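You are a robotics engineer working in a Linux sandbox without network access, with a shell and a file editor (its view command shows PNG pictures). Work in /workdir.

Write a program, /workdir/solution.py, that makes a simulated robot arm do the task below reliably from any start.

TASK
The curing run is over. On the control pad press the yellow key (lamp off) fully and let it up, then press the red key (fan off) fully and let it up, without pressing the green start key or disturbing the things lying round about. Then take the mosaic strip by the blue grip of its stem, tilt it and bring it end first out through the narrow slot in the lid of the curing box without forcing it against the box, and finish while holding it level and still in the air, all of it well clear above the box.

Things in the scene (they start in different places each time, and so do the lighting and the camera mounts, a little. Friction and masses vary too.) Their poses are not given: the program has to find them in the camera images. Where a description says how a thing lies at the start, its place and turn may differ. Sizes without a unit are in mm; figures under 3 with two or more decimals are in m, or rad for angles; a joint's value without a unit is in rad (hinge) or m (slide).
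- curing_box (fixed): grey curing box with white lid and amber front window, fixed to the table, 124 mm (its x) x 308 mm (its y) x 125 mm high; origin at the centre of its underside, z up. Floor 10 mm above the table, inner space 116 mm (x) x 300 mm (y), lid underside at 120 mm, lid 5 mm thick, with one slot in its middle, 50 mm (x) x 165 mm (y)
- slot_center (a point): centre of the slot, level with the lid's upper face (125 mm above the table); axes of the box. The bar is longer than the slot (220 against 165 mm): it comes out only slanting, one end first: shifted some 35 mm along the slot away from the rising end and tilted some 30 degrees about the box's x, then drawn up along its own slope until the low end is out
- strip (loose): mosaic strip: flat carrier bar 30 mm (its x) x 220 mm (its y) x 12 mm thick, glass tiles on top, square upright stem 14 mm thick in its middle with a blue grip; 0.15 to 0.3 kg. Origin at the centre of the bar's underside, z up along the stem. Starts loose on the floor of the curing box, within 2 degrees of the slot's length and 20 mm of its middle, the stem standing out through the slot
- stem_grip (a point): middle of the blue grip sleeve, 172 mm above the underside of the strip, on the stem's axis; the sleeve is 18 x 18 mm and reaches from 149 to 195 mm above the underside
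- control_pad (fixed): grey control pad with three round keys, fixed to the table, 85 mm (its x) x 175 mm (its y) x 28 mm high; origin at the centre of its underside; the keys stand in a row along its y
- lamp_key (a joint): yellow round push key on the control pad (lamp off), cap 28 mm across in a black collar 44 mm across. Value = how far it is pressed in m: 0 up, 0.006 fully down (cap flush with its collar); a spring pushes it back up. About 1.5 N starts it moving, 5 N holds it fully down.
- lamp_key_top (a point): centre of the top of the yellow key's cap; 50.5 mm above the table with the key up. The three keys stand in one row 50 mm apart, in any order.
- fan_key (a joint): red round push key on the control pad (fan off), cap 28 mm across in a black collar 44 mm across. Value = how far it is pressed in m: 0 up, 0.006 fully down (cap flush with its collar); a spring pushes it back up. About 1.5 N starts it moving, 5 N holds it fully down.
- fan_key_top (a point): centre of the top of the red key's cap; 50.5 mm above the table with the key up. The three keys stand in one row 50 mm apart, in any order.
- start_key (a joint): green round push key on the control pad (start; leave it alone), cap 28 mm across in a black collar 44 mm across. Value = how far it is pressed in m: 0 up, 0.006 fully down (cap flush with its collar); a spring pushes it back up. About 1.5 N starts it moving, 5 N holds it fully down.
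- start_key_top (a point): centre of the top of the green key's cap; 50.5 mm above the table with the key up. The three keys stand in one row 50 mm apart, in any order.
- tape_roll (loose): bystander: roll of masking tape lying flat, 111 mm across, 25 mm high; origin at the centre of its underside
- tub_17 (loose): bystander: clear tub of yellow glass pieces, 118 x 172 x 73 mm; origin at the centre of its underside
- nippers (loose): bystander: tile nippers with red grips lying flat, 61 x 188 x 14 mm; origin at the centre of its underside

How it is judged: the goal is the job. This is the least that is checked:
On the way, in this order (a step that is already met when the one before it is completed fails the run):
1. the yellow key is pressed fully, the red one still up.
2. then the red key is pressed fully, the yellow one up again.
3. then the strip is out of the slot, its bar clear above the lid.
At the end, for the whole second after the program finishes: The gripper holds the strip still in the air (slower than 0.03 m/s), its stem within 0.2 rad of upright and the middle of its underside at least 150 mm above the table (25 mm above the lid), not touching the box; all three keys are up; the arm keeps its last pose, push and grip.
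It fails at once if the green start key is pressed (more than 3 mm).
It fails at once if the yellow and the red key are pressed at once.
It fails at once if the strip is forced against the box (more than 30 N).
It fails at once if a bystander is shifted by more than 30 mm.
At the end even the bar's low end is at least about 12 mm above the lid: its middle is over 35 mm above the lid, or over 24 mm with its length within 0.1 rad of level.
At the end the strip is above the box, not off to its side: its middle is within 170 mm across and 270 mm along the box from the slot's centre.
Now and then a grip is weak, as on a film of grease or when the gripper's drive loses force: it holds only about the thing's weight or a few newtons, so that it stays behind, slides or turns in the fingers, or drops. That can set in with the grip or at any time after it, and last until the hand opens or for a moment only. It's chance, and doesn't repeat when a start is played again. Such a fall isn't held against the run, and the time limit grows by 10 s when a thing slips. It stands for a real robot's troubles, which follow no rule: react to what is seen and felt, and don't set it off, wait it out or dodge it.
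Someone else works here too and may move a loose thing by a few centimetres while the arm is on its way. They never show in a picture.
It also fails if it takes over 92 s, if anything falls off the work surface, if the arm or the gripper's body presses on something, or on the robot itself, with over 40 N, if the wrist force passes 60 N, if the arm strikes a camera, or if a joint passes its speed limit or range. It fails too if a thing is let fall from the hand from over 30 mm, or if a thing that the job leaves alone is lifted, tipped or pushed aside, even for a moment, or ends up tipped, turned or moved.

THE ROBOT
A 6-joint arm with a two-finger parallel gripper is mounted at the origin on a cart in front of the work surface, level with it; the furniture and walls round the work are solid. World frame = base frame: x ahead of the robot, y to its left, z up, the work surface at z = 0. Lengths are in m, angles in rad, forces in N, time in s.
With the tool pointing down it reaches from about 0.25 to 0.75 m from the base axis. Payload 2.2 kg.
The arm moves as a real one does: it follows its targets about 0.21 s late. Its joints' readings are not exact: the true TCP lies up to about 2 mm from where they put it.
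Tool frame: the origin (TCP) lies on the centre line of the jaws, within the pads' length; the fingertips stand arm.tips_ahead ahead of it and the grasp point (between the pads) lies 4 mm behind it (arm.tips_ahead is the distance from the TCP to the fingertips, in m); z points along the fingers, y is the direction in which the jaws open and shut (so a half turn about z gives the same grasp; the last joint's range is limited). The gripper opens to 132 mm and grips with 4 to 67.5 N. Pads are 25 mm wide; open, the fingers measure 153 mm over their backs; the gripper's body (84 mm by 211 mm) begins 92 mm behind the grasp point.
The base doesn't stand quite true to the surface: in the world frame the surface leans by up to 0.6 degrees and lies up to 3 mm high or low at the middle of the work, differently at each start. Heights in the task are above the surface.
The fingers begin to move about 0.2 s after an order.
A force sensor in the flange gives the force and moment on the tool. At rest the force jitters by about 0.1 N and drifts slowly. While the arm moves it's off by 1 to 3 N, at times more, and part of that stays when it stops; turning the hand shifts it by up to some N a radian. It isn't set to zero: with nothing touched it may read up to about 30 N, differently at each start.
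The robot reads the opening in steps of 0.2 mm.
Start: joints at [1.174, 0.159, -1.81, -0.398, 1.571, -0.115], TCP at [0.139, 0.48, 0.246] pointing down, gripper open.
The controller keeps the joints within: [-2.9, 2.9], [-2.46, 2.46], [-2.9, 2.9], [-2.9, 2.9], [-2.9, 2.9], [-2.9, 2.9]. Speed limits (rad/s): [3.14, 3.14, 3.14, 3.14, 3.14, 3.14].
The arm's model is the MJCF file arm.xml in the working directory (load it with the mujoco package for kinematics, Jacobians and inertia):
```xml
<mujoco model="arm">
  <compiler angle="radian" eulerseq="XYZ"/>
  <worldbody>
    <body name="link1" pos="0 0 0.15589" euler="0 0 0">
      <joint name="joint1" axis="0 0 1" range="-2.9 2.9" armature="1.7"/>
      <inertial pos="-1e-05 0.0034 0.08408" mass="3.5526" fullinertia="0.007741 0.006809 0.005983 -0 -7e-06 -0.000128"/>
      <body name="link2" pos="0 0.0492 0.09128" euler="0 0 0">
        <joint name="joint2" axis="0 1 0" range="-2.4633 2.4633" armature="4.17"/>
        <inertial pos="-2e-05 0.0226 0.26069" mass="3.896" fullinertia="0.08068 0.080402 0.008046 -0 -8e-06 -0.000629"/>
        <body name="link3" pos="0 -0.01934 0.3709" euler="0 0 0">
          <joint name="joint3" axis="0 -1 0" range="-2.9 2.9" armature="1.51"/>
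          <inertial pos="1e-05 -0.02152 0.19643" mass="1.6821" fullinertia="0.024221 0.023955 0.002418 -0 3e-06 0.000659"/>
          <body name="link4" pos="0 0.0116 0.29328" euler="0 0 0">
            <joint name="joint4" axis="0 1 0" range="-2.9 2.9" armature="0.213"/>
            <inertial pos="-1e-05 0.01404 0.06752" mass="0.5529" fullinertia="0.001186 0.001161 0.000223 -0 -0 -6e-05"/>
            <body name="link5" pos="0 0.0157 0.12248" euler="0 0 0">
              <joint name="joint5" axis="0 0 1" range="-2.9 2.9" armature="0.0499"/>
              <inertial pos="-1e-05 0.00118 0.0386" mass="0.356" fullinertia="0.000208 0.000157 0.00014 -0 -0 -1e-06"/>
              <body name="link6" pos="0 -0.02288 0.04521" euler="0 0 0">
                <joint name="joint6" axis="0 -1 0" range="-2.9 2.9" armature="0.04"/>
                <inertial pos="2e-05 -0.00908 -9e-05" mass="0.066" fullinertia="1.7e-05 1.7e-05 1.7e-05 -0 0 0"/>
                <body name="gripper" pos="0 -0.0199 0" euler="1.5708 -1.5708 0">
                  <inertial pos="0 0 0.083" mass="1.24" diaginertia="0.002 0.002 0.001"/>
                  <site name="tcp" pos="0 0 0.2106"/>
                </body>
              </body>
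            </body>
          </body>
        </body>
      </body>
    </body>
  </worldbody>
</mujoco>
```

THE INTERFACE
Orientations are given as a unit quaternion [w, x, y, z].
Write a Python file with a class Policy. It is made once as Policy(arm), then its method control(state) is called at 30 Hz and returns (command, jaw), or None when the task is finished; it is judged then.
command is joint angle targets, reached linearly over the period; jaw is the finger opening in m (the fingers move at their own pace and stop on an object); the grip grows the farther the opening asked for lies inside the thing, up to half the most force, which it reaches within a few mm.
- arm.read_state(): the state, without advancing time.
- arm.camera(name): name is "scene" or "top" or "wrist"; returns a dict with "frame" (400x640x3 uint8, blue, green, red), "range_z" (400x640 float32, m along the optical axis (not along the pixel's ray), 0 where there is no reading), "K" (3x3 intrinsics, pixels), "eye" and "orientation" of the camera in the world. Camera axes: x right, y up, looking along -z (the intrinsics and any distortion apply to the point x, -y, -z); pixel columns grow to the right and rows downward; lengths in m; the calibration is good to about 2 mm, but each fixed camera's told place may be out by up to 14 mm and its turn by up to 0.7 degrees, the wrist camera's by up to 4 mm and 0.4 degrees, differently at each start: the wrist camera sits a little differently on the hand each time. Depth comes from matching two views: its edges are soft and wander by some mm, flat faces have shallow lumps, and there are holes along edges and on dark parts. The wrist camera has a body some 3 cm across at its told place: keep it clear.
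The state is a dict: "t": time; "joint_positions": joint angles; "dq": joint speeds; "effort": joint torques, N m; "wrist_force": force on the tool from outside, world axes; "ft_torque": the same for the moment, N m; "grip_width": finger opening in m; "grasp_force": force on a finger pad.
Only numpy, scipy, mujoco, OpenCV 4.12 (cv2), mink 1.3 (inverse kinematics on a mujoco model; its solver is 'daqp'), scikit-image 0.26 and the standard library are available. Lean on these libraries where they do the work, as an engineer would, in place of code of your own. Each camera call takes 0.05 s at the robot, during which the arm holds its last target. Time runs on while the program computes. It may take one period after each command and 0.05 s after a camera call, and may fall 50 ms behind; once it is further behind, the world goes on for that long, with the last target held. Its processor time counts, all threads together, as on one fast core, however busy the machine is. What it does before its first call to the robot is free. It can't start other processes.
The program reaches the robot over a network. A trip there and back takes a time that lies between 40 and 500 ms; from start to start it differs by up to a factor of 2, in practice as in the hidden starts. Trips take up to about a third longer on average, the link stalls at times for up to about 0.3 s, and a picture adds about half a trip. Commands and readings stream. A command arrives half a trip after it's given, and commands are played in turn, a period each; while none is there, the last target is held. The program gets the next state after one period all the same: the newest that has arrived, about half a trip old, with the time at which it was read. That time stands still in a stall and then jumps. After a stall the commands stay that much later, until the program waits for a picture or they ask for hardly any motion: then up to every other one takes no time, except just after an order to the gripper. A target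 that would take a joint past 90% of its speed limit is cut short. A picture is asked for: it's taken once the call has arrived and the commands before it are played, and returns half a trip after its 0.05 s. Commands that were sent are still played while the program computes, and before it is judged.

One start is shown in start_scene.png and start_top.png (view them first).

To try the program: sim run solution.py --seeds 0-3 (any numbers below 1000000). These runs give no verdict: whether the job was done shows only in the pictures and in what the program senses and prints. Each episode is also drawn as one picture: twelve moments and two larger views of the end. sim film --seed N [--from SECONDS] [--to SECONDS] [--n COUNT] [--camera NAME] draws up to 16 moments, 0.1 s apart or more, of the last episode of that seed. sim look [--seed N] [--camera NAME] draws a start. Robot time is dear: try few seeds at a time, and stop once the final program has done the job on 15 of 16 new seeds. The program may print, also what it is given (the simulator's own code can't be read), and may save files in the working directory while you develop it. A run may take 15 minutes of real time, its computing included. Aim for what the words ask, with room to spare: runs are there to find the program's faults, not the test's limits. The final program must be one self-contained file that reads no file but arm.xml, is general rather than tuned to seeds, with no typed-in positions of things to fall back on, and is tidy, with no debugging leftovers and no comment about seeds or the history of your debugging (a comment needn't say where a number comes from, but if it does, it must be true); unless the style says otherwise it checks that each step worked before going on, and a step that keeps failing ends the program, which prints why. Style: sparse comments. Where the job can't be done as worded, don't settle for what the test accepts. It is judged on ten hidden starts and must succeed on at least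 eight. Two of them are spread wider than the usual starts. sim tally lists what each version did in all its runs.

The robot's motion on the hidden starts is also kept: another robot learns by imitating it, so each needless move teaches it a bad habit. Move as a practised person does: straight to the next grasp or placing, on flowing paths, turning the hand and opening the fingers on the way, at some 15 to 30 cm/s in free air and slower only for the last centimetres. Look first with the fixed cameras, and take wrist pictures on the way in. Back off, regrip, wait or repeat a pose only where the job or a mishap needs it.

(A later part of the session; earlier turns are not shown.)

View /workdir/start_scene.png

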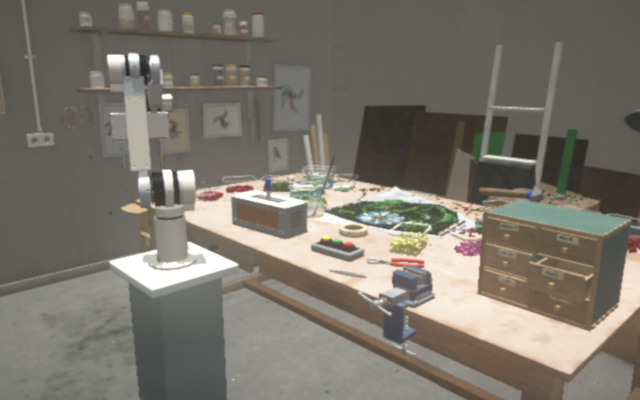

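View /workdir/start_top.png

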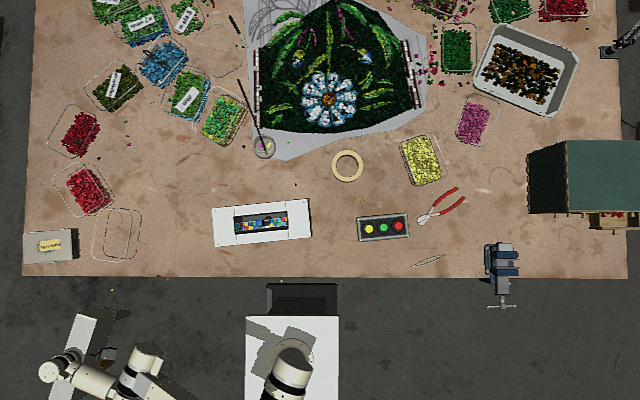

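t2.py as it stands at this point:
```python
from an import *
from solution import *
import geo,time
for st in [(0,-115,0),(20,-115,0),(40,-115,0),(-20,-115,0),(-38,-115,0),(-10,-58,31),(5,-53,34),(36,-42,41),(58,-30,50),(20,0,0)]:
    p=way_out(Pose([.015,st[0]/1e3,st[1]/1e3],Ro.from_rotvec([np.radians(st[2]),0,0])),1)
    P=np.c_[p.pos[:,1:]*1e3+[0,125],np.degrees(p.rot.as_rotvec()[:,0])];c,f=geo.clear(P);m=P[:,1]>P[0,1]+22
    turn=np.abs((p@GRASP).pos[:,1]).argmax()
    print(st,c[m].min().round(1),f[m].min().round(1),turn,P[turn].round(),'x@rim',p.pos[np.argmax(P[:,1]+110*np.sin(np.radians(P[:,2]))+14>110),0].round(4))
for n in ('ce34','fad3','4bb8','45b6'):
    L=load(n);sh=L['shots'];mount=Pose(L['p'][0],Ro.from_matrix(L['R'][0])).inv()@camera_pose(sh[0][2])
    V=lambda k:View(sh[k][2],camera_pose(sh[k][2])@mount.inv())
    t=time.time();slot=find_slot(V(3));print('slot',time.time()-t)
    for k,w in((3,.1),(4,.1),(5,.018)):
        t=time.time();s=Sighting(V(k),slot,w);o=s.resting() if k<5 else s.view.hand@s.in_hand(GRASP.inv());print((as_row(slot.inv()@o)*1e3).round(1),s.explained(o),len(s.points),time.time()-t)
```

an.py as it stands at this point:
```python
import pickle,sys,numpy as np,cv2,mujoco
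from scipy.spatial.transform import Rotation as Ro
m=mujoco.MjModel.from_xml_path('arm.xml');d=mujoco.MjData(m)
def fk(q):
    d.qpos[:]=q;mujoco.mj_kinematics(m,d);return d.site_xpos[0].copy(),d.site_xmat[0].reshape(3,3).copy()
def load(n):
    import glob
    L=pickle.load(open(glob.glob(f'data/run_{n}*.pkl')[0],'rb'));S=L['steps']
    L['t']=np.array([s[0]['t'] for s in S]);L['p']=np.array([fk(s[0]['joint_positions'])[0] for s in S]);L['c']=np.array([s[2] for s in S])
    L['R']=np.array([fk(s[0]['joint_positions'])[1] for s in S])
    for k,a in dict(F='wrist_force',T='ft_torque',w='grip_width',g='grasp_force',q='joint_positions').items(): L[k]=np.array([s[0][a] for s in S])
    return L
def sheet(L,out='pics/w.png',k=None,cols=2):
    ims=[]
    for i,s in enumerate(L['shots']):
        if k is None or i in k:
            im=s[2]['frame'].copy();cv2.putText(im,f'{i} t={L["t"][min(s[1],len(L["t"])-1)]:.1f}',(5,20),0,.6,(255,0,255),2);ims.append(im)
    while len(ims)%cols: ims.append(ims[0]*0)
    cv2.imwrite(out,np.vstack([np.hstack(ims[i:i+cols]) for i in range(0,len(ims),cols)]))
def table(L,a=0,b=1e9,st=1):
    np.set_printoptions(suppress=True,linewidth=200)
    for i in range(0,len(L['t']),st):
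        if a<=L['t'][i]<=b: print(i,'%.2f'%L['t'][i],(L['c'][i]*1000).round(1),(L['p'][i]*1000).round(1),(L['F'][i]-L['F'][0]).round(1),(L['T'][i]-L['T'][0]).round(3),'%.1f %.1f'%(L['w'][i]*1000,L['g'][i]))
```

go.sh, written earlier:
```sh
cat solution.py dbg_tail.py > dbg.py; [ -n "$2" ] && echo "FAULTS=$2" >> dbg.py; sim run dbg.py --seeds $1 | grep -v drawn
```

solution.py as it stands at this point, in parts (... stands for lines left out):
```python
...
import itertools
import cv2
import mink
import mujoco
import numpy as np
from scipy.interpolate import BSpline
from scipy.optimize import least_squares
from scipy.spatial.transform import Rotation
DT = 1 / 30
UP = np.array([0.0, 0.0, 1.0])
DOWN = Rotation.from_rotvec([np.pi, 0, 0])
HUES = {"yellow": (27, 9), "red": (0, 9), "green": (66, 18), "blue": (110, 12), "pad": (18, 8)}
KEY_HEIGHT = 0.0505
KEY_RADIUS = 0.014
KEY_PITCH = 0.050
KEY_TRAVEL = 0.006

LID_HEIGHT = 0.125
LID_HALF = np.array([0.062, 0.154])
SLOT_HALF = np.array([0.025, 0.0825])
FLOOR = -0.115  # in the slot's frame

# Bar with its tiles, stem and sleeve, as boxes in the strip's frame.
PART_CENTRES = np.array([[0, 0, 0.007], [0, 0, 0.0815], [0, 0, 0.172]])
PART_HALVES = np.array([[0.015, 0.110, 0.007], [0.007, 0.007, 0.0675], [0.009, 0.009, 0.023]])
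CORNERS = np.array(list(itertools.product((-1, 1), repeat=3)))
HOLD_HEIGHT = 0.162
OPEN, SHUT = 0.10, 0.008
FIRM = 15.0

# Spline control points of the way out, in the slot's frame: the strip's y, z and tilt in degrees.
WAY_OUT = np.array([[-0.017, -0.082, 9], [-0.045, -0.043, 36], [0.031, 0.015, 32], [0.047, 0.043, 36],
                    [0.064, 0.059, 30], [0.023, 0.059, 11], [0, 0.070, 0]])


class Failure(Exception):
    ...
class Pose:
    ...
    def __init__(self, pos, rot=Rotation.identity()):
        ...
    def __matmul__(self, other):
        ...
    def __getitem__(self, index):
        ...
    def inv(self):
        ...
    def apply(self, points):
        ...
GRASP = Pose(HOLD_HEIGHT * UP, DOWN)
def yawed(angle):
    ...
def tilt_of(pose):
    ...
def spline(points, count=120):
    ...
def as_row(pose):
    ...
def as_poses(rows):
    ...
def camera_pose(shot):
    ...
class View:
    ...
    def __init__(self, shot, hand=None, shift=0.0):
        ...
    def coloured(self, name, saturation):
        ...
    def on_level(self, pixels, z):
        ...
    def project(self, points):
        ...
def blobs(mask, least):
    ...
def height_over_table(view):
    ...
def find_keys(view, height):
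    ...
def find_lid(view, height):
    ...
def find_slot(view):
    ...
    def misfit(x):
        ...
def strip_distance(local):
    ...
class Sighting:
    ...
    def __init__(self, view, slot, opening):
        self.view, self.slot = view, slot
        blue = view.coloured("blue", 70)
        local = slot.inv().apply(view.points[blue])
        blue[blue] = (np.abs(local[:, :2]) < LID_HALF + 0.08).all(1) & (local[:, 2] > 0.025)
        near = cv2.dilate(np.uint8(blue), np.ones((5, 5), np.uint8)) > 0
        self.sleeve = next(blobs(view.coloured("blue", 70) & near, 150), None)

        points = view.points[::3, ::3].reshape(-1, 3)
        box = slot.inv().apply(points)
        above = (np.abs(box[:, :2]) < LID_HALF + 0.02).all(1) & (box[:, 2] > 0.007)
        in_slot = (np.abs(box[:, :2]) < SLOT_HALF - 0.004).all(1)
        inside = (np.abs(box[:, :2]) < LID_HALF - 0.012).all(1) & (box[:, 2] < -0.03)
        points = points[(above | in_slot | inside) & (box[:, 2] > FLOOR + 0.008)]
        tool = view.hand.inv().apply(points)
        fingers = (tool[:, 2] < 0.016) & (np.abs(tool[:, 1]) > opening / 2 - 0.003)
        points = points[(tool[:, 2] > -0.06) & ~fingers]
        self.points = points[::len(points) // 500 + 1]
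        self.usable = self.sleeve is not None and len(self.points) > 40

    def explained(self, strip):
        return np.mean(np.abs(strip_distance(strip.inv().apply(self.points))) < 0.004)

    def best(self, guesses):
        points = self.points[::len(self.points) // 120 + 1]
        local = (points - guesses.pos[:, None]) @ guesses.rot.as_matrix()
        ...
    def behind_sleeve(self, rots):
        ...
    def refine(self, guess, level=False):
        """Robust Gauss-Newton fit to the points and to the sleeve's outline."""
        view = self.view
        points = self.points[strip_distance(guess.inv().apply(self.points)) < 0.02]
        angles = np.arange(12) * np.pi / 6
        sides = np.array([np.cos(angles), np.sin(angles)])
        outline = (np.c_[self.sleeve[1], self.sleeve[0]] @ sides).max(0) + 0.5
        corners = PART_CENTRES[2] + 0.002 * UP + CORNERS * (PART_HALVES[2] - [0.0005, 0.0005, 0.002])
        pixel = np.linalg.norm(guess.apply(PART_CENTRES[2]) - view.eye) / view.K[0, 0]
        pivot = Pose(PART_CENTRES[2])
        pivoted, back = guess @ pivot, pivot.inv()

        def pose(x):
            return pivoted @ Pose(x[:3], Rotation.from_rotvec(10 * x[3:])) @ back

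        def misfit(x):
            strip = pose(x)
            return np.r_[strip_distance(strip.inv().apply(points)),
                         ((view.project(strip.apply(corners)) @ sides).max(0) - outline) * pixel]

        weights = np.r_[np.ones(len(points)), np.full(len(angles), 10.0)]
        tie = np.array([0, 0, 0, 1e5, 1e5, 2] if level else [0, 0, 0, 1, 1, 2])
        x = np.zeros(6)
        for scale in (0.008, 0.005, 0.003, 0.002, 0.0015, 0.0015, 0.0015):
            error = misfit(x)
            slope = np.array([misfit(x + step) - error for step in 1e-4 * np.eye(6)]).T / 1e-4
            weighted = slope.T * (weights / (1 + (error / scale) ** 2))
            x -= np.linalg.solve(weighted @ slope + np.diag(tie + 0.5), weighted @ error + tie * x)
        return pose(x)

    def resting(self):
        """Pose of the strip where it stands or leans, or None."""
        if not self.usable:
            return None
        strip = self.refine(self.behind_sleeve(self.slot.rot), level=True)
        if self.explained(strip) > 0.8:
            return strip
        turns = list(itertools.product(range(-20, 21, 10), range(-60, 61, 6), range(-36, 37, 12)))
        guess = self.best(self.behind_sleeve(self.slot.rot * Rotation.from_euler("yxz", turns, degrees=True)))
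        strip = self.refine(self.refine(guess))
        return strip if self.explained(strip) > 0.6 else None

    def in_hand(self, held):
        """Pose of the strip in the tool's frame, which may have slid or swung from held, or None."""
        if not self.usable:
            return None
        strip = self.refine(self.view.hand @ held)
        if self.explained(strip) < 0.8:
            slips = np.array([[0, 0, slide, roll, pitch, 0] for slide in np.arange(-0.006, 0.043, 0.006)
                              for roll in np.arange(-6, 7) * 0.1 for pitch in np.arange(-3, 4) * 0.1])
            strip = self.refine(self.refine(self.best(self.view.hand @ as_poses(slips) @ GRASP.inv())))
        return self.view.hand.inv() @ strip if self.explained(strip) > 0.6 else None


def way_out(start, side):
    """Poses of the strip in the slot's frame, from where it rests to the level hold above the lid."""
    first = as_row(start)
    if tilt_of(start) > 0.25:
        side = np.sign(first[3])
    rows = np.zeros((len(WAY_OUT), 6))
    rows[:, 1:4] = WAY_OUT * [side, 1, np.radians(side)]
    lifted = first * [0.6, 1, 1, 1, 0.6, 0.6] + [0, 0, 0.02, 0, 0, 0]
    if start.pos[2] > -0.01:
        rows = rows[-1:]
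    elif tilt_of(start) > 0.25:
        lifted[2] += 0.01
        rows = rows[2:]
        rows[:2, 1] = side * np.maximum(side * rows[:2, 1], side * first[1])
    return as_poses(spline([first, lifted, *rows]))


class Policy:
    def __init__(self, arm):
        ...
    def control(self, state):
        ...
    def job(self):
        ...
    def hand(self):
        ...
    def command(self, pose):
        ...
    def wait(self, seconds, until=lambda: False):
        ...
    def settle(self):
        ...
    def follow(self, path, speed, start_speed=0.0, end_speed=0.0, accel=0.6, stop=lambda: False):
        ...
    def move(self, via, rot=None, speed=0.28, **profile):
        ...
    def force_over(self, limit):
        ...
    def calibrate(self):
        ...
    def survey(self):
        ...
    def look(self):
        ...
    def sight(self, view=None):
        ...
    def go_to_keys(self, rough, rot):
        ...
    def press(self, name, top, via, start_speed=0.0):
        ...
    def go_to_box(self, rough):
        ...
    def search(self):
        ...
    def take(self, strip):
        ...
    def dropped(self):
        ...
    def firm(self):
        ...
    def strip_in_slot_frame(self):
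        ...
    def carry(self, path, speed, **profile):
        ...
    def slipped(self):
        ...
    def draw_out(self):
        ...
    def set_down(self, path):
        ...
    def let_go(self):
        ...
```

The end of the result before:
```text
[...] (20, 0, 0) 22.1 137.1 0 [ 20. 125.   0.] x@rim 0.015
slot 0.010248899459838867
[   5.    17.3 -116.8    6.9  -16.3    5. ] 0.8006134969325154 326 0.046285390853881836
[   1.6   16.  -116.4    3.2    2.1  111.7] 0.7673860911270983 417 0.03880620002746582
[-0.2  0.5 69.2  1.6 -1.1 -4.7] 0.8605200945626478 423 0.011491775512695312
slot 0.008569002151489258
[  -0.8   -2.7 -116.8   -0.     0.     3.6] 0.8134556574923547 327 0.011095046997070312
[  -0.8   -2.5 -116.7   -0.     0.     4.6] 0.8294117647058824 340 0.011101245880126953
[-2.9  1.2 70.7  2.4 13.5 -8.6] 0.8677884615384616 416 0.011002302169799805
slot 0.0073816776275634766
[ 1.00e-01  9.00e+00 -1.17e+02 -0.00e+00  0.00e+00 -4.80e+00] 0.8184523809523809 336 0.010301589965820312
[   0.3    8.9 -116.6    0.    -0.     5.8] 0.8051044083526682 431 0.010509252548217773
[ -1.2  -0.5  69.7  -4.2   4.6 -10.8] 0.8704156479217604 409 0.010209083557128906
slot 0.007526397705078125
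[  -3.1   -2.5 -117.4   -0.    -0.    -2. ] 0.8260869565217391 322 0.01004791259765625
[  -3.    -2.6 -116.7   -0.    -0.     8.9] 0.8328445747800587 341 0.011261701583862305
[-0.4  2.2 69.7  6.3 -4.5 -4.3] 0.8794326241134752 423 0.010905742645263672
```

```bash
cd /workdir; python - <<'E'
s=open('solution.py').read()
def rep(a,b):
    global s
    assert s.count(a)==1,a
    s=s.replace(a,b)
rep('''        return np.mean(np.abs(strip_distance(strip.inv().apply(self.points))) < 0.004)

    def best(self, guesses):
        points = self.points[::len(self.points) // 120 + 1]
''','''        """Share of the points that lie on the strip, near the sleeve or far from it, whichever is less."""
        local = strip.inv().apply(self.points)
        on = np.abs(strip_distance(local)) < 0.005
        far = np.linalg.norm(local - PART_CENTRES[2], axis=1) > 0.12
        return min(on[part].sum() / max(part.sum(), 15) for part in (far, ~far))

    def best(self, guesses):
        points = self.points[::len(self.points) * len(guesses.pos) // 200000 + 1]
''')
rep('''        if self.explained(strip) > 0.8:
            return strip
        turns = list(itertools.product(range(-20, 21, 10), range(-60, 61, 6), range(-36, 37, 12)))
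        guess = self.best(self.behind_sleeve(self.slot.rot * Rotation.from_euler("yxz", turns, degrees=True)))
        strip = self.refine(self.refine(guess))
        return strip if self.explained(strip) > 0.6 else None
''','''        if self.explained(strip) > 0.75:
            return strip
        turns = list(itertools.product(range(-20, 21, 10), range(-60, 61, 6), range(-36, 37, 12)))
        guesses = self.behind_sleeve(self.slot.rot * Rotation.from_euler("yxz", turns, degrees=True))
        strip = self.refine(self.best(guesses))
        twists = np.outer(np.linspace(-0.25, 0.25, 25), [0, 0, 0, 0, 0, 1])
        strip = self.refine(self.best(strip @ as_poses(twists)))
        return strip if self.explained(strip) > 0.55 else None
''')
rep("if self.explained(strip) < 0.8:","if self.explained(strip) < 0.75:")
rep("@ strip if self.explained(strip) > 0.6","@ strip if self.explained(strip) > 0.55")
rep('''        rows[:2, 1] = side * np.maximum(side * rows[:2, 1], side * first[1])
''','''        rows[:2, 1] = side * np.maximum(side * rows[:2, 1], side * first[1])
    else:
        lifted[1] = np.clip(lifted[1], -0.02, 0.02)
''')
open('solution.py','w').write(s)
E
python t2.py; sh go.sh 4-9
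```

```text
(0, -115, 0) 13.4 11.9 40 [-27.  86.  31.] x@rim 0.0005
(20, -115, 0) 13.5 11.9 40 [-27.  86.  31.] x@rim 0.0005
(40, -115, 0) 13.5 11.9 40 [-27.  86.  31.] x@rim 0.0005
(-20, -115, 0) 12.9 11.9 40 [-27.  86.  31.] x@rim 0.0005
(-38, -115, 0) 12.9 11.9 40 [-27.  86.  31.] x@rim 0.0005
(-10, -58, 31) 15.3 22.6 0 [-10.  67.  31.] x@rim 0.015
(5, -53, 34) 17.6 25.2 0 [ 5. 72. 34.] x@rim 0.015
(36, -42, 41) 15.4 25.4 0 [36. 83. 41.] x@rim 0.015
(58, -30, 50) 13.7 27.4 0 [58. 95. 50.] x@rim 0.015
(20, 0, 0) 22.1 137.1 0 [ 20. 125.   0.] x@rim 0.015
slot 0.011011600494384766
[   2.2   16.1 -116.9    0.    -0.    19.8] 0.7870370370370371 326 0.010741710662841797
[   2.1   15.5 -116.5    0.    -0.   -12.9] 0.751219512195122 417 0.01227569580078125
[-0.2  0.5 69.2  1.6 -1.1 -4.7] 0.8323170731707317 423 0.011864662170410156
slot 0.008332252502441406
[  -3.1   -3.1 -116.7   -2.5   13.8  -11.4] 0.71875 327 0.05887556076049805
[  -0.8   -2.5 -116.7   -0.     0.     4.6] 0.8274111675126904 340 0.011726617813110352
[-2.9  1.2 70.7  2.4 13.5 -8.6] 0.8411214953271028 416 0.01088857650756836
slot 0.008242607116699219
[ 1.00e-01  9.00e+00 -1.17e+02 -0.00e+00  0.00e+00 -4.80e+00] 0.8068181818181818 336 0.010802268981933594
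[   0.3    8.9 -116.6    0.    -0.     5.8] 0.7850467289719626 431 0.010967731475830078
[ -1.2  -0.5  69.7  -4.2   4.6 -10.8] 0.8580441640378549 409 0.010689020156860352
slot 0.007992744445800781
[  -3.1   -2.5 -117.4   -0.    -0.    -2. ] 0.8319672131147541 322 0.01058197021484375
[  -3.    -2.6 -116.7   -0.    -0.     8.9] 0.8333333333333334 341 0.0108184814453125
[-0.4  2.2 69.7  6.3 -4.5 -4.3] 0.8571428571428571 423 0.010815143585205078
seed 4: ran (17.84 s)
  peaks (forces smoothed over 0.04 s; joint_speed as a share of its limit): {'wrist_N': 18.05, 'joint_speed': 0.26}
  printed:
    10.6 rest [1.0, -4.5, -117.2, 0.0, 0.0, -0.4] 0.8 318
    11.9 rest [1.0, -4.6, -116.5, 0.0, 0.0, -0.8] 0.81 453
    14.1 hand [0.2, -0.3, -1.0, -0.9, -0.6, -0.5] 0.85 417
    16.4 hand [0.0, -0.5, -0.2, -0.2, -0.6, 0.0] 0.87 412
    Done: the strip is held level above the box.
    data/run_5dc2b0.pkl slot [537.8, 196.5, 125.4, 0.0, 0.0, 4.4]
seed 5: ran (17.95 s)
  peaks (forces smoothed over 0.04 s; joint_speed as a share of its limit): {'wrist_N': 14.69, 'joint_speed': 0.25}
  printed:
    10.7 rest [-2.4, -5.1, -117.1, 0.0, 0.0, -0.6] 0.79 320
    11.8 rest [-3.2, -4.7, -116.7, 0.0, 0.0, 0.7] 0.82 352
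    14.0 hand [-0.8, -0.5, -0.7, -0.4, -0.1, 0.1] 0.84 431
    16.4 hand [-1.1, -0.6, 0.1, 0.1, -0.3, 0.7] 0.86 415
    Done: the strip is held level above the box.
    data/run_264ee9.pkl slot [510.3, 226.1, 125.0, 0.0, 0.0, -2.6]
seed 6: ran (17.47 s)
  peaks (forces smoothed over 0.04 s; joint_speed as a share of its limit): {'wrist_N': 12.24, 'joint_speed': 0.24}
  printed:
    10.2 rest [0.6, 0.0, -117.1, 0.0, 0.0, 2.5] 0.76 304
    11.4 rest [0.2, 0.0, -116.5, 0.0, 0.0, 4.3] 0.82 470
    13.6 hand [0.9, -0.5, 1.7, -0.5, -0.1, -0.4] 0.86 435
    16.0 hand [0.7, -0.6, 2.2, 0.0, -0.2, 0.2] 0.85 414
    Done: the strip is held level above the box.
    data/run_adcee0.pkl slot [539.9, 87.9, 126.1, 0.0, 0.0, 9.6]
seed 7: ran (19.13 s)
  peaks (forces smoothed over 0.04 s; joint_speed as a share of its limit): {'wrist_N': 14.96, 'joint_speed': 0.26}
  printed:
    9.5 rest [-1.3, 15.0, -117.2, 0.0, 0.0, 0.4] 0.83 347
    10.7 rest [-0.9, 15.2, -116.4, 0.0, 0.0, 0.5] 0.81 486
    11.7 hand [0.3, -0.4, -0.6, 0.2, 0.7, 0.0] 0.83 456
    The grip has given way; setting the strip down.
    11.7 hand [0.5, -0.5, -0.5, 0.2, 0.6, -0.3] 0.84 463
    12.9 rest [-1.0, 15.1, -116.3, 0.0, 0.0, -0.2] 0.83 357
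    13.1 rest [-0.9, 15.0, -116.4, 0.0, 0.0, -0.4] 0.8 357
    15.2 hand [0.5, -0.5, 0.9, -0.6, -0.2, 0.0] 0.88 435
    17.6 hand [0.3, -0.5, 1.4, -0.1, -0.3, -0.2] 0.85 420
    Done: the strip is held level above the box.
    data/run_246188.pkl slot [495.4, 131.3, 126.5, 0.0, 0.0, 5.3]
seed 8: ran (18.54 s)
  peaks (forces smoothed over 0.04 s; joint_speed as a share of its limit): {'wrist_N': 12.73, 'joint_speed': 0.25}
  printed:
    11.0 rest [2.5, -3.8, -117.3, 0.0, 0.0, 1.2] 0.83 291
    12.4 rest [2.1, -3.7, -116.1, 0.0, 0.0, -0.1] 0.77 419
    14.6 hand [-0.5, -0.5, -1.1, -0.7, 0.0, -0.5] 0.83 444
    17.0 hand [-0.6, -0.5, -0.6, -0.4, -0.2, 0.4] 0.87 417
    Done: the strip is held level above the box.
    data/run_3ddef7.pkl slot [449.7, 306.8, 122.5, 0.0, 0.0, 34.7]
seed 9: ran (17.76 s)
  peaks (forces smoothed over 0.04 s; joint_speed as a share of its limit): {'wrist_N': 12.55, 'joint_speed': 0.24}
  printed:
    10.5 rest [1.1, 17.2, -117.2, 0.0, 0.0, 0.6] 0.86 315
    11.7 rest [0.8, 17.0, -116.4, 0.0, 0.0, -0.3] 0.79 443
    14.0 hand [-0.7, -0.5, -0.7, -0.9, -0.6, -0.6] 0.84 443
    16.3 hand [-0.7, -0.5, -0.2, -0.3, -0.4, -0.8] 0.84 430
    Done: the strip is held level above the box.
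    data/run_343d43.pkl slot [535.1, 98.8, 121.9, 0.0, 0.0, 13.6]
6 run
```

```bash
cd /workdir; python -c "
from an import *
L=load('2461');table(L,10.7,14,2)
L=load('adce');sheet(L,k=[3,4,5,6]);table(L,11.5,13,3)"
```

View /workdir/pics/w.png

```text
308 10.74 [492.7 146.2 171.3] [494.4 145.9 186.7] [-1.  -1.6  0. ] [-0.074 -0.02  -0.248] 99.9 0.0
310 10.93 [492.7 146.2 171.3] [493.6 145.9 174.7] [ 0.3 -1.3  0. ] [-0.055 -0.034 -0.251] 99.9 0.0
312 11.00 [492.7 146.2 171.3] [493.4 146.  173.2] [ 0.6 -1.  -0.5] [-0.062 -0.033 -0.252] 99.9 0.0
314 11.07 [492.7 146.2 171.3] [493.3 146.  172.6] [-0.1 -1.4 -0. ] [-0.053 -0.033 -0.244] 99.9 0.0
316 11.14 [492.7 146.2 171.3] [493.2 146.  172.2] [ 0.2 -1.9 -0.4] [-0.069 -0.03  -0.252] 98.0 0.0
318 11.20 [492.7 146.2 171.3] [493.1 146.  172. ] [-0.3 -2.   0.5] [-0.065 -0.041 -0.254] 86.5 0.0
320 11.27 [492.7 146.2 171.3] [493.  146.1 171.9] [-0.2 -2.2  0.5] [-0.064 -0.036 -0.258] 69.3 0.0
322 11.33 [492.7 146.2 171.3] [492.9 146.1 171.7] [ 0.3 -2.7  0.4] [-0.078 -0.037 -0.256] 50.9 0.0
324 11.37 [492.7 146.2 171.3] [492.9 146.1 171.6] [ 0.2 -2.5  0.1] [-0.084 -0.045 -0.262] 41.6 0.0
326 11.37 [492.7 146.2 171.3] [492.9 146.1 171.6] [ 0.2 -2.5  0.1] [-0.084 -0.045 -0.262] 41.6 0.0
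328 11.37 [492.7 146.2 171.3] [492.9 146.1 171.6] [ 0.2 -2.5  0.1] [-0.084 -0.045 -0.262] 41.6 0.0
330 11.37 [492.7 146.2 171.3] [492.9 146.1 171.6] [ 0.2 -2.5  0.1] [-0.084 -0.045 -0.262] 41.6 0.0
332 11.67 [492.7 146.1 172.3] [492.8 146.2 171.5] [ 0.4 -3.  -0.1] [ 0.055  0.044 -0.283] 17.9 25.3
334 12.14 [492.7 146.2 173.1] [492.8 146.2 171.5] [ 0.4 -2.7 -0.5] [-0.001  0.006 -0.278] 17.9 5.0
336 12.21 [492.7 146.2 173.3] [492.8 146.2 171.5] [ 0.5 -2.9 -0.2] [-0.011 -0.004 -0.277] 17.9 5.0
338 12.28 [492.7 146.2 173.3] [492.8 146.2 171.5] [ 0.8 -2.9 -0.6] [-0.01  -0.001 -0.277] 17.9 5.0
340 12.35 [492.7 146.2 173.3] [492.6 146.2 171.4] [ 0.7 -2.5  0.6] [ 0.067 -0.082 -0.26 ] 17.9 5.0
342 12.42 [492.7 146.2 173.3] [492.2 146.2 171.1] [ 0.2 -1.9  0.5] [ 0.1   -0.064 -0.262] 17.9 5.0
344 12.47 [492.7 146.2 173.3] [491.8 146.1 170.9] [-0.7 -2.5  0.4] [-0.051 -0.024 -0.253] 19.1 0.0
346 12.54 [492.7 146.2 173.3] [491.5 146.  170.7] [-0.4 -2.2 -0.2] [-0.066 -0.04  -0.249] 31.3 0.0
348 12.61 [492.7 146.2 173.3] [491.4 146.  170.6] [ 0.1 -1.7 -0. ] [-0.059 -0.035 -0.248] 48.5 0.0
350 12.68 [492.7 146.2 173.3] [491.3 146.  170.5] [ 0.3 -1.2  0.4] [-0.049 -0.045 -0.246] 57.1 0.0
352 12.74 [492.7 146.2 173.3] [491.2 145.9 170.4] [ 0.3 -1.2  0.5] [-0.057 -0.046 -0.248] 59.3 0.0
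354 12.81 [492.7 146.2 173.3] [491.2 145.9 170.5] [ 0.1 -1.6 -0. ] [-0.063 -0.044 -0.248] 59.8 0.0
356 12.88 [492.9 146.2 172.9] [491.6 146.  171.4] [-0.3 -1.2  0.7] [-0.054 -0.049 -0.251] 60.0 0.0
358 13.06 [493.  146.2 172.3] [492.4 146.2 172.9] [-0.5 -1.9  0.4] [-0.062 -0.025 -0.251] 60.0 0.0
360 13.13 [493.  146.2 172.2] [492.5 146.2 173. ] [-0.7 -1.9  0.6] [-0.07  -0.027 -0.254] 60.0 0.0
362 13.32 [493.  146.2 172.2] [492.5 146.2 173. ] [ 0.1 -2.4 -0. ] [-0.078 -0.025 -0.255] 60.0 0.0
364 13.39 [493.  146.2 172.2] [492.6 146.2 173.1] [-0.5 -2.3  0.1] [-0.064 -0.029 -0.247] 60.0 0.0
366 13.46 [493.  146.2 172.2] [492.6 146.2 173.1] [-0.3 -2.1  0.2] [-0.071 -0.029 -0.25 ] 60.0 0.0
368 13.53 [493.  146.2 172.2] [492.5 146.2 173.1] [-0.1 -2.5  0.4] [-0.072 -0.035 -0.25 ] 58.1 0.0
370 13.59 [493.  146.2 172.2] [492.5 146.2 173.1] [-0.2 -2.2 -0. ] [-0.069 -0.029 -0.255] 46.6 0.0
372 13.66 [493.  146.2 172.2] [492.5 146.2 173.1] [-0.6 -2.1  0.1] [-0.072 -0.018 -0.257] 29.4 0.0
374 13.72 [493.  146.2 172.4] [492.8 146.3 173.2] [-1.  -2.6 -1.2] [-0.019  0.019 -0.208] 17.9 33.7
376 13.79 [493.1 146.1 174.4] [492.9 146.3 173.2] [-0.6 -2.3 -1.5] [ 0.079  0.035 -0.237] 17.9 33.7
378 13.86 [493.2 145.3 178.2] [492.9 146.3 173.3] [-0.6 -2.1 -1.9] [ 0.028  0.036 -0.242] 17.9 33.7
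380 13.93 [493.5 142.8 183.1] [492.9 146.3 173.3] [-0.4 -2.3 -1.8] [ 0.011  0.023 -0.241] 17.9 33.7
382 14.00 [494.1 138.1 188.1] [493.  146.3 173.3] [-1.1 -2.1 -2.7] [ 0.019  0.085 -0.247] 17.9 33.7
324 11.59 [540.5  88.  171. ] [540.3  87.8 173.3] [ 1.6 -3.1  0.4] [-0.114  0.057 -0.826] 99.9 0.0
327 11.69 [540.5  88.  171. ] [540.6  87.9 172.1] [ 2.1 -3.2  0.8] [-0.133  0.061 -0.829] 99.9 0.0
330 11.79 [540.5  88.  171. ] [540.7  88.  171.7] [ 1.5 -2.7  0.9] [-0.12   0.064 -0.823] 92.3 0.0
333 11.88 [540.5  88.  171. ] [540.6  88.  171.5] [ 1.2 -2.5  0.8] [-0.117  0.068 -0.836] 69.3 0.0
336 11.99 [540.5  88.  171. ] [540.6  88.  171.2] [ 1.1 -2.7  0.6] [-0.11   0.067 -0.845] 39.2 0.0
339 12.09 [540.5  88.  171.2] [540.6  88.1 171.2] [ 1. -2.  1.] [-0.024  0.1   -0.856] 18.9 33.7
342 12.19 [540.5  87.7 174.8] [540.6  88.  171.2] [ 1.1 -2.3  0.9] [-0.063  0.098 -0.859] 18.9 33.7
345 12.22 [540.9  85.3 182. ] [540.6  88.  171.1] [ 1.1 -2.4  1.1] [-0.066  0.099 -0.867] 18.9 33.7
348 12.38 [542.   79.  189.7] [540.6  88.  171.1] [ 1.3 -3.4  0.9] [-0.174  0.061 -0.641] 17.9 18.8
351 12.49 [543.7  69.1 195.8] [539.4  87.9 170.4] [ 2.6 -2.9  2.7] [-0.237 -0.059 -0.816] 17.9 17.4
354 12.59 [545.4  58.6 200. ] [537.6  88.7 170.7] [ 2.5 -3.9 -2.1] [-0.252  0.006 -0.812] 17.9 17.4
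357 12.69 [547.2  47.9 203.2] [538.1  88.3 177. ] [-0.7 -1.3 -2.9] [ 0.049  0.091 -0.854] 17.9 33.7
360 12.79 [548.9  37.4 205.8] [540.7  82.3 186. ] [-0.6 -1.8 -1.4] [-0.058  0.075 -0.865] 17.9 33.7
363 12.89 [550.7  26.9 208.1] [543.   72.7 193.2] [ 0.6 -1.7 -1.4] [-0.171  0.039 -0.83 ] 17.9 33.7
366 12.98 [552.4  16.7 210.2] [544.5  63.3 197.4] [ 0.9 -2.4 -2.5] [-0.197  0.062 -0.857] 17.9 33.7
```

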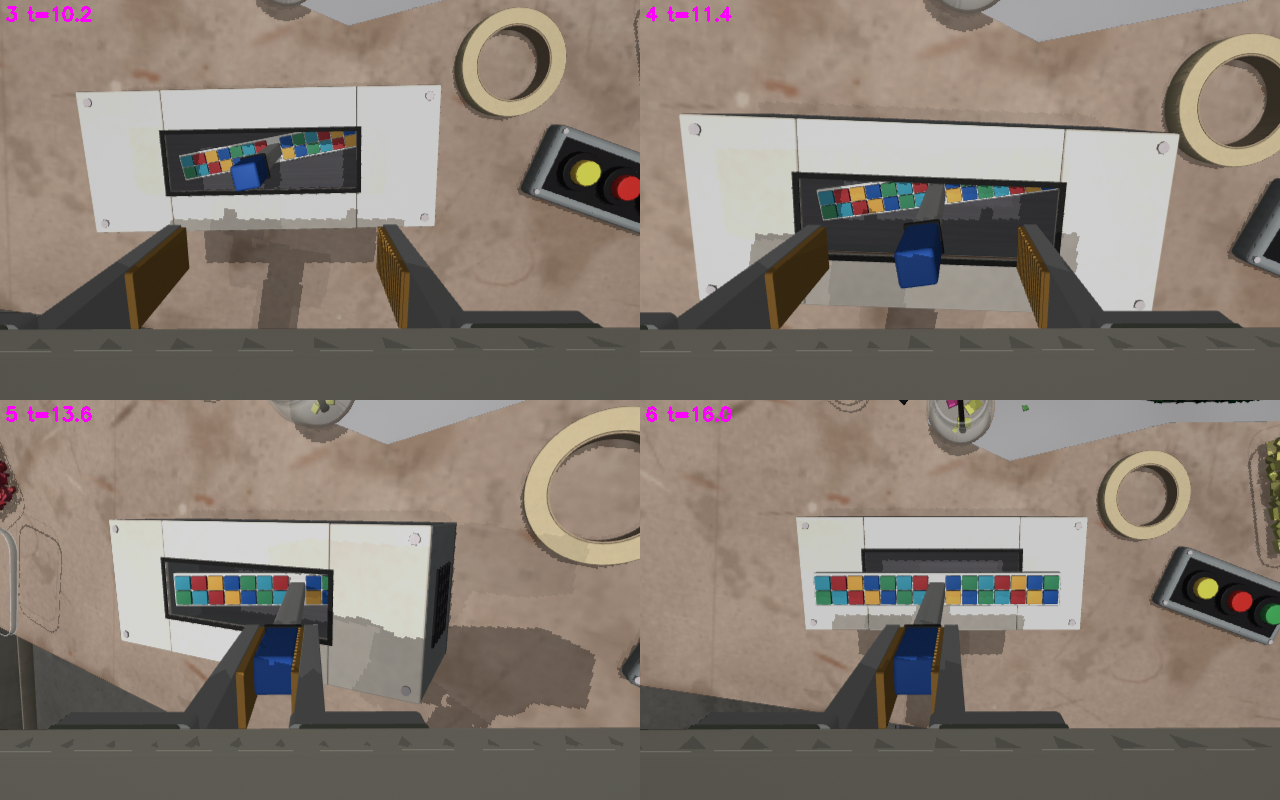

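```bash
cd /workdir; python - <<'E'
s=open('solution.py').read()
def rep(a,b):
    global s
    assert s.count(a)==1,a
    s=s.replace(a,b)
rep('''        points = self.points[strip_distance(guess.inv().apply(self.points)) < 0.02]
''','''        local = guess.inv().apply(self.points)
        near = strip_distance(local) < 0.025
        on_bar = (local[:, 2] < 0.025) & (np.abs(local[:, 1]) > 0.015)
        bar, stem = self.points[near & on_bar], self.points[near & (local[:, 2] > 0.04)]
''')
rep('''            return np.r_[strip_distance(strip.inv().apply(points)),
                         ((view.project(strip.apply(corners)) @ sides).max(0) - outline) * pixel]

        weights = np.r_[np.ones(len(points)), np.full(len(angles), 10.0)]
''','''            inverse = strip.inv()
            top = inverse.apply(bar)
            return np.r_[strip_distance(inverse.apply(stem)), top[:, 2] - 2 * PART_HALVES[0, 2],
                         np.maximum(np.abs(top[:, :2]) - PART_HALVES[0, :2], 0).sum(1),
                         ((view.project(strip.apply(corners)) @ sides).max(0) - outline) * pixel]

        weights = np.r_[np.ones(len(stem) + 2 * len(bar)), np.full(len(angles), 10.0)]
''')
rep("[[0, 0, 0.007], [0, 0, 0.0815]","[[0, 0, 0.006], [0, 0, 0.0805]")
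rep("[[0.015, 0.110, 0.007], [0.007, 0.007, 0.0675]","[[0.015, 0.110, 0.006], [0.007, 0.007, 0.0685]")
rep("# Bar with its tiles, stem","# Bar, stem")
rep('''        strip = self.refine(self.behind_sleeve(self.slot.rot), level=True)
''','''        twists = as_poses(np.outer(np.linspace(-0.3, 0.3, 21), [0, 0, 0, 0, 0, 1]))
        strip = self.refine(self.best(self.behind_sleeve(self.slot.rot * twists.rot)), level=True)
''')
rep('''        twists = np.outer(np.linspace(-0.25, 0.25, 25), [0, 0, 0, 0, 0, 1])
        strip = self.refine(self.best(strip @ as_poses(twists)))
''','''        strip = self.refine(self.best(strip @ twists))
''')
rep("FIRM = 15.0","FIRM = 12.0")
open('solution.py','w').write(s)
E
cat > t3.py <<'E'
from an import *
from solution import *
import time
np.set_printoptions(suppress=True,linewidth=200)
for n in sys.argv[1:]:
    L=load(n);sh=L['shots'];mount=as_poses(L['mount'][None])[0];slot=as_poses(L['slot'][None])[0];print(n)
    for k in range(3,len(sh)):
        hand=camera_pose(sh[k][2])@mount.inv();w=L['w'][sh[k][1]]
        t=time.time();s=Sighting(View(sh[k][2],hand,hand.rot.apply(L['shift'])),slot,w)
        o=s.resting() if w>.03 else s.in_hand(GRASP.inv())
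        if o is None: print(k,None,s.usable);continue
        e=s.explained(o if w>.03 else hand@o);r=as_row(slot.inv()@o if w>.03 else o@GRASP)
        print(' ',k,'rest' if w>.03 else 'hand',(r*[1e3,1e3,1e3,57.3,57.3,57.3]).round(1),round(e,2),round(time.time()-t,3))
E
python t3.py adce 5dc2 264e 2461 3dde 343d
```

```text
adce
  3 rest [   0.8   -0.4 -115.3    0.     0.     7.4] 0.8 0.018
  4 rest [   0.7   -0.2 -115.1    0.     0.    10.3] 0.84 0.017
  5 hand [ 1.2 -0.4  0.4 -0.1 -0.3 -0.5] 0.85 0.012
  6 hand [ 1.1 -0.3  0.4 -0.  -0.4  0.3] 0.85 0.013
5dc2
  3 rest [   1.2   -4.7 -115.4   -0.     0.    -2.9] 0.8 0.014
  4 rest [   1.2   -4.7 -114.9   -0.     0.    -2.6] 0.8 0.015
  5 hand [ 0.4 -0.2 -2.1 -0.4 -0.7 -0.2] 0.85 0.013
  6 hand [ 0.4 -0.3 -1.9 -0.2 -0.9 -0.1] 0.86 0.012
264e
  3 rest [  -2.3   -5.3 -115.4    0.    -0.    -1.6] 0.79 0.014
  4 rest [  -2.9   -4.8 -115.2    0.     0.     1.3] 0.83 0.014
  5 hand [-0.6 -0.4 -1.9  0.  -0.2 -0. ] 0.84 0.012
  6 hand [-0.6 -0.4 -1.7  0.1 -0.4  0.4] 0.86 0.013
2461
  3 rest [  -0.9   14.7 -115.5    0.    -0.     0.4] 0.83 0.015
  4 rest [  -0.7   15.  -114.9    0.     0.     4.3] 0.81 0.015
  5 hand [ 0.6 -0.2 -2.1  0.3 -0.1 -0.1] 0.83 0.013
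  6 hand [ 0.7 -0.3 -2.1  0.2 -0.1 -0. ] 0.84 0.013
  7 rest [  -0.7   14.9 -114.9    0.     0.     4. ] 0.82 0.015
  8 rest [  -0.7   14.9 -115.     0.     0.     4.2] 0.8 0.015
  9 hand [ 0.7 -0.3 -0.4 -0.3 -0.3  0.2] 0.88 0.013
  10 hand [ 0.7 -0.3 -0.3  0.  -0.4  0.3] 0.85 0.012
3dde
  3 rest [   2.7   -4.1 -115.6   -0.    -0.     1.7] 0.83 0.014
  4 rest [   2.2   -3.8 -114.8   -0.     0.     1.9] 0.78 0.015
  5 hand [-0.2 -0.3 -2.4 -0.4  0.1  0.1] 0.83 0.013
  6 hand [-0.1 -0.2 -2.4 -0.4 -0.   0.6] 0.87 0.012
343d
  3 rest [   1.4   16.9 -115.5   -0.     0.     1.5] 0.85 0.014
  4 rest [   0.9   16.8 -115.1   -0.     0.     3.8] 0.79 0.015
  5 hand [-0.5 -0.4 -1.9 -0.5 -0.8 -0.5] 0.83 0.012
  6 hand [-0.3 -0.4 -1.9 -0.2 -0.5 -0.4] 0.84 0.013
```

```bash
cd /workdir; python - <<'E'
s=open('solution.py').read()
def rep(a,b):
    global s
    assert s.count(a)==1,a
    s=s.replace(a,b)
rep('''        points = points[(above | in_slot | inside) & (box[:, 2] > FLOOR + 0.008)]
''','''        self.floor = points[inside & (box[:, 2] < FLOOR + 0.005)]
        points = points[(above | in_slot | inside) & (box[:, 2] > FLOOR + 0.007)]
''')
rep('''            top = inverse.apply(bar)
            return np.r_[strip_distance(inverse.apply(stem)), top[:, 2] - 2 * PART_HALVES[0, 2],
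                         np.maximum(np.abs(top[:, :2]) - PART_HALVES[0, :2], 0).sum(1),
''','''            top, floor, eye = inverse.apply(bar), inverse.apply(self.floor), inverse.apply(view.eye)
            past = eye + (floor - eye) * (BAR_TOP - eye[2]) / (floor[:, 2:] - eye[2])
            return np.r_[strip_distance(inverse.apply(stem)), top[:, 2] - BAR_TOP,
                         np.maximum(np.abs(top[:, :2]) - PART_HALVES[0, :2], 0).sum(1),
                         np.maximum(PART_HALVES[0, :2] - np.abs(past[:, :2]), 0).min(1),
''')
rep("2 * len(bar)), np.full","2 * len(bar) + len(self.floor)), np.full")
rep("HOLD_HEIGHT = 0.162","BAR_TOP = 0.012\nHOLD_HEIGHT = 0.162")
rep('"""Robust Gauss-Newton fit to the points and to the sleeve\'s outline."""','"""Robust Gauss-Newton fit to the points, the floor seen past the bar and the sleeve\'s outline."""')
open('solution.py','w').write(s)
E
python t3.py adce 5dc2 264e 2461 3dde 343d
```

```text
adce
  3 rest [   0.7   -0.5 -115.4   -0.     0.     9.6] 0.8 0.018
  4 rest [   0.7   -0.1 -115.1    0.     0.    10.2] 0.82 0.018
  5 hand [ 1.2 -0.4  0.4 -0.1 -0.2 -0.3] 0.85 0.013
  6 hand [ 1.1 -0.4  0.4  0.1 -0.4  0.2] 0.84 0.013
5dc2
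  3 rest [   1.2   -4.7 -115.4   -0.     0.    -2.3] 0.81 0.015
  4 rest [   1.2   -4.7 -115.    -0.     0.    -1.7] 0.81 0.015
  5 hand [ 0.4 -0.2 -2.2 -0.4 -0.6 -0.2] 0.84 0.013
  6 hand [ 0.4 -0.2 -2.  -0.3 -0.9  0.1] 0.85 0.013
264e
  3 rest [  -2.3   -5.2 -115.6    0.    -0.    -1.6] 0.75 0.016
  4 rest [  -2.7   -4.8 -115.1    0.    -0.    -1.8] 0.79 0.016
  5 hand [-0.5 -0.4 -1.9 -0.  -0.2  0.3] 0.84 0.013
  6 hand [-0.6 -0.4 -1.8  0.1 -0.4  0.3] 0.85 0.013
2461
  3 rest [  -0.8   14.7 -115.5    0.    -0.     0.9] 0.8 0.016
  4 rest [  -0.5   15.1 -114.8    0.    -0.     1.6] 0.81 0.017
  5 hand [ 0.6 -0.2 -2.1  0.3  0.   0.1] 0.85 0.013
  6 hand [ 0.7 -0.3 -2.1  0.2 -0.   0. ] 0.85 0.013
  7 rest [  -0.6   14.9 -115.     0.    -0.     2.4] 0.84 0.016
  8 rest [  -0.5   15.  -115.     0.    -0.     2.5] 0.8 0.017
  9 hand [ 0.7 -0.2 -0.4 -0.3 -0.2  0.2] 0.88 0.014
  10 hand [ 0.7 -0.3 -0.3  0.  -0.4  0.3] 0.85 0.014
3dde
  3 rest [   2.7   -4.1 -115.6   -0.    -0.     0.3] 0.84 0.016
  4 rest [   2.3   -3.8 -114.8   -0.    -0.     0.1] 0.78 0.017
  5 hand [-0.2 -0.3 -2.5 -0.4  0.2  0.2] 0.82 0.013
  6 hand [-0.1 -0.2 -2.4 -0.4 -0.   0.6] 0.87 0.014
343d
  3 rest [   1.4   16.9 -115.5   -0.    -0.     1.7] 0.85 0.015
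  4 rest [   1.    16.8 -115.1   -0.    -0.     2.7] 0.79 0.017
  5 hand [-0.5 -0.4 -1.9 -0.5 -0.7 -0.5] 0.83 0.013
  6 hand [-0.3 -0.4 -1.9 -0.2 -0.5 -0.4] 0.84 0.014
```

```bash
cd /workdir; sed -i 's/if self.explained(strip) > 0.75:/if self.explained(strip) > 0.65:/; s/if self.explained(strip) < 0.75:/if self.explained(strip) < 0.7:/' solution.py
sh go.sh 10 "[(-0.07,0.024,8),(0.0,0.024,8)]"; sh go.sh 11 "[(0.05,0.024,8),(0.068,0.024,8)]"; sh go.sh 12 "[(-0.08,0.019,2),(0.03,0.019,2)]"
```

```text
seed 10: ran (30.77 s, 0.06 s of it while the program computed)
  peaks (forces smoothed over 0.04 s; joint_speed as a share of its limit): {'wrist_N': 25.88, 'joint_speed': 0.27}
  printed:
    9.4 rest [0.5, -14.9, -115.5, 0.0, 0.0, 1.8] 0.71 311
    10.6 rest [0.4, -15.0, -115.3, 0.0, 0.0, -0.3] 0.82 445
    12.2 inject (-0.07, 0.024, 8)
    13.4 hand [-1.6, 2.9, 22.2, -6.7, -1.2, 0.5] 0.78 313
    The grip has given way; setting the strip down.
    15.0 hand [-1.7, 2.0, 22.1, -5.6, -1.4, 0.3] 0.86 409
    16.5 rest [1.4, -13.1, -115.1, 0.0, 0.0, 3.9] 0.79 407
    17.2 rest [1.2, -13.1, -115.2, 0.0, 0.0, 3.9] 0.76 444
    19.2 hand [0.2, -0.3, -0.2, -0.4, -0.6, 0.4] 0.84 414
    19.7 inject (0.0, 0.024, 8)
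    20.4 hand [-1.2, 7.7, 38.4, -16.6, -0.7, 0.1] 0.85 448
    The grip has given way; setting the strip down.
    23.1 rest [0.3, 1.4, -115.7, 0.0, 0.0, 1.1] 0.77 252
    24.6 rest [-0.5, 1.3, -115.2, 0.0, 0.0, -0.6] 0.8 480
    26.8 hand [-0.9, -0.6, -0.6, -0.4, -0.5, 0.3] 0.87 415
    29.3 hand [-0.9, -0.6, -0.4, 0.0, -0.9, 0.7] 0.85 408
    Done: the strip is held level above the box.
    data/run_ca4ed1.pkl slot [568.6, 35.6, 124.9, 0.0, 0.0, -21.5]
1 run
seed 11: ran (29.9 s)
  peaks (forces smoothed over 0.04 s; joint_speed as a share of its limit): {'wrist_N': 10.5, 'joint_speed': 0.26}
  printed:
    11.0 rest [1.9, -11.8, -115.3, 0.0, 0.0, -3.8] 0.78 256
    12.2 rest [1.9, -12.1, -114.6, 0.0, 0.0, -6.5] 0.78 429
    14.4 hand [-0.5, -0.2, -0.8, -0.8, -0.1, 0.4] 0.85 425
    15.3 inject (0.05, 0.024, 8)
    The strip has left the fingers.
    17.6 rest [-2.1, -19.5, -115.9, 0.0, 0.0, 0.4] 0.76 375
    19.5 rest [-3.6, -19.2, -114.8, 0.0, 0.0, 0.8] 0.85 497
    21.6 hand [-1.9, -0.2, -1.3, -0.9, -0.1, 0.5] 0.86 411
    23.3 inject (0.068, 0.024, 8)
    23.9 hand [2.4, -5.4, 69.8, -0.7, -1.2, -0.5] 0.83 420
    The grip has given way; setting the strip down.
    25.2 rest [1.6, 5.4, -0.7, 0.0, 0.0, 1.7] 0.8 312
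    26.5 rest [-0.4, 6.0, -0.1, 0.0, 0.0, -0.3] 0.86 425
    28.4 hand [-2.1, -0.3, -0.3, -0.4, 0.1, 0.4] 0.84 415
    Done: the strip is held level above the box.
    data/run_9dc432.pkl slot [426.6, 78.3, 118.8, 0.0, 0.0, -28.5]
1 run
seed 12: ran (34.15 s)
  peaks (forces smoothed over 0.04 s; joint_speed as a share of its limit): {'wrist_N': 17.42, 'joint_speed': 0.26}
  printed:
    10.2 rest [-0.8, -10.9, -115.4, 0.0, 0.0, -1.2] 0.77 315
    11.4 rest [-1.1, -10.8, -115.2, 0.0, 0.0, -2.5] 0.8 472
    12.8 inject (-0.08, 0.019, 2)
    13.6 hand [-1.2, 0.4, 15.4, -1.9, 0.0, 0.8] 0.8 375
    The grip has given way; setting the strip down.
    15.0 hand [-1.1, -0.3, 14.6, -0.1, 0.2, 0.6] 0.81 444
    16.5 rest [0.2, -8.8, -115.5, 0.0, 0.0, 0.0] 0.81 440
    17.0 rest [0.3, -8.8, -115.3, 0.0, 0.0, 0.7] 0.77 475
    18.3 hand [1.0, 0.1, 9.7, -0.8, 0.5, 0.0] 0.85 393
    The grip has given way; setting the strip down.
    18.3 hand [0.8, 0.2, 10.3, -0.9, 0.5, -0.1] 0.85 382
    19.4 rest [0.6, -9.8, -115.3, 0.0, 0.0, 0.5] 0.87 419
    19.8 rest [0.6, -9.8, -115.4, 0.0, 0.0, 0.5] 0.8 442
    21.8 hand [-0.3, -0.3, 0.4, -0.1, 0.1, 0.4] 0.88 436
    22.6 inject (0.03, 0.019, 2)
    23.2 hand [-0.3, -0.3, 3.9, -0.7, -0.3, 0.3] 0.85 402
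    The grip has given way; setting the strip down.
    26.2 hand [-0.3, -0.4, 3.8, -0.7, 0.0, 0.7] 0.82 431
    27.7 rest [1.9, -9.0, -115.2, 0.0, 0.0, -1.1] 0.76 450
    28.0 rest [2.0, -9.1, -115.2, 0.0, 0.0, 1.3] 0.73 455
    30.1 hand [0.4, -0.4, -0.5, -0.1, 0.4, -0.1] 0.84 430
    32.5 hand [0.5, -0.3, -0.6, -0.1, 0.0, -0.5] 0.85 420
    Done: the strip is held level above the box.
    data/run_446632.pkl slot [461.8, 218.6, 122.9, 0.0, 0.0, -9.0]
1 run
```

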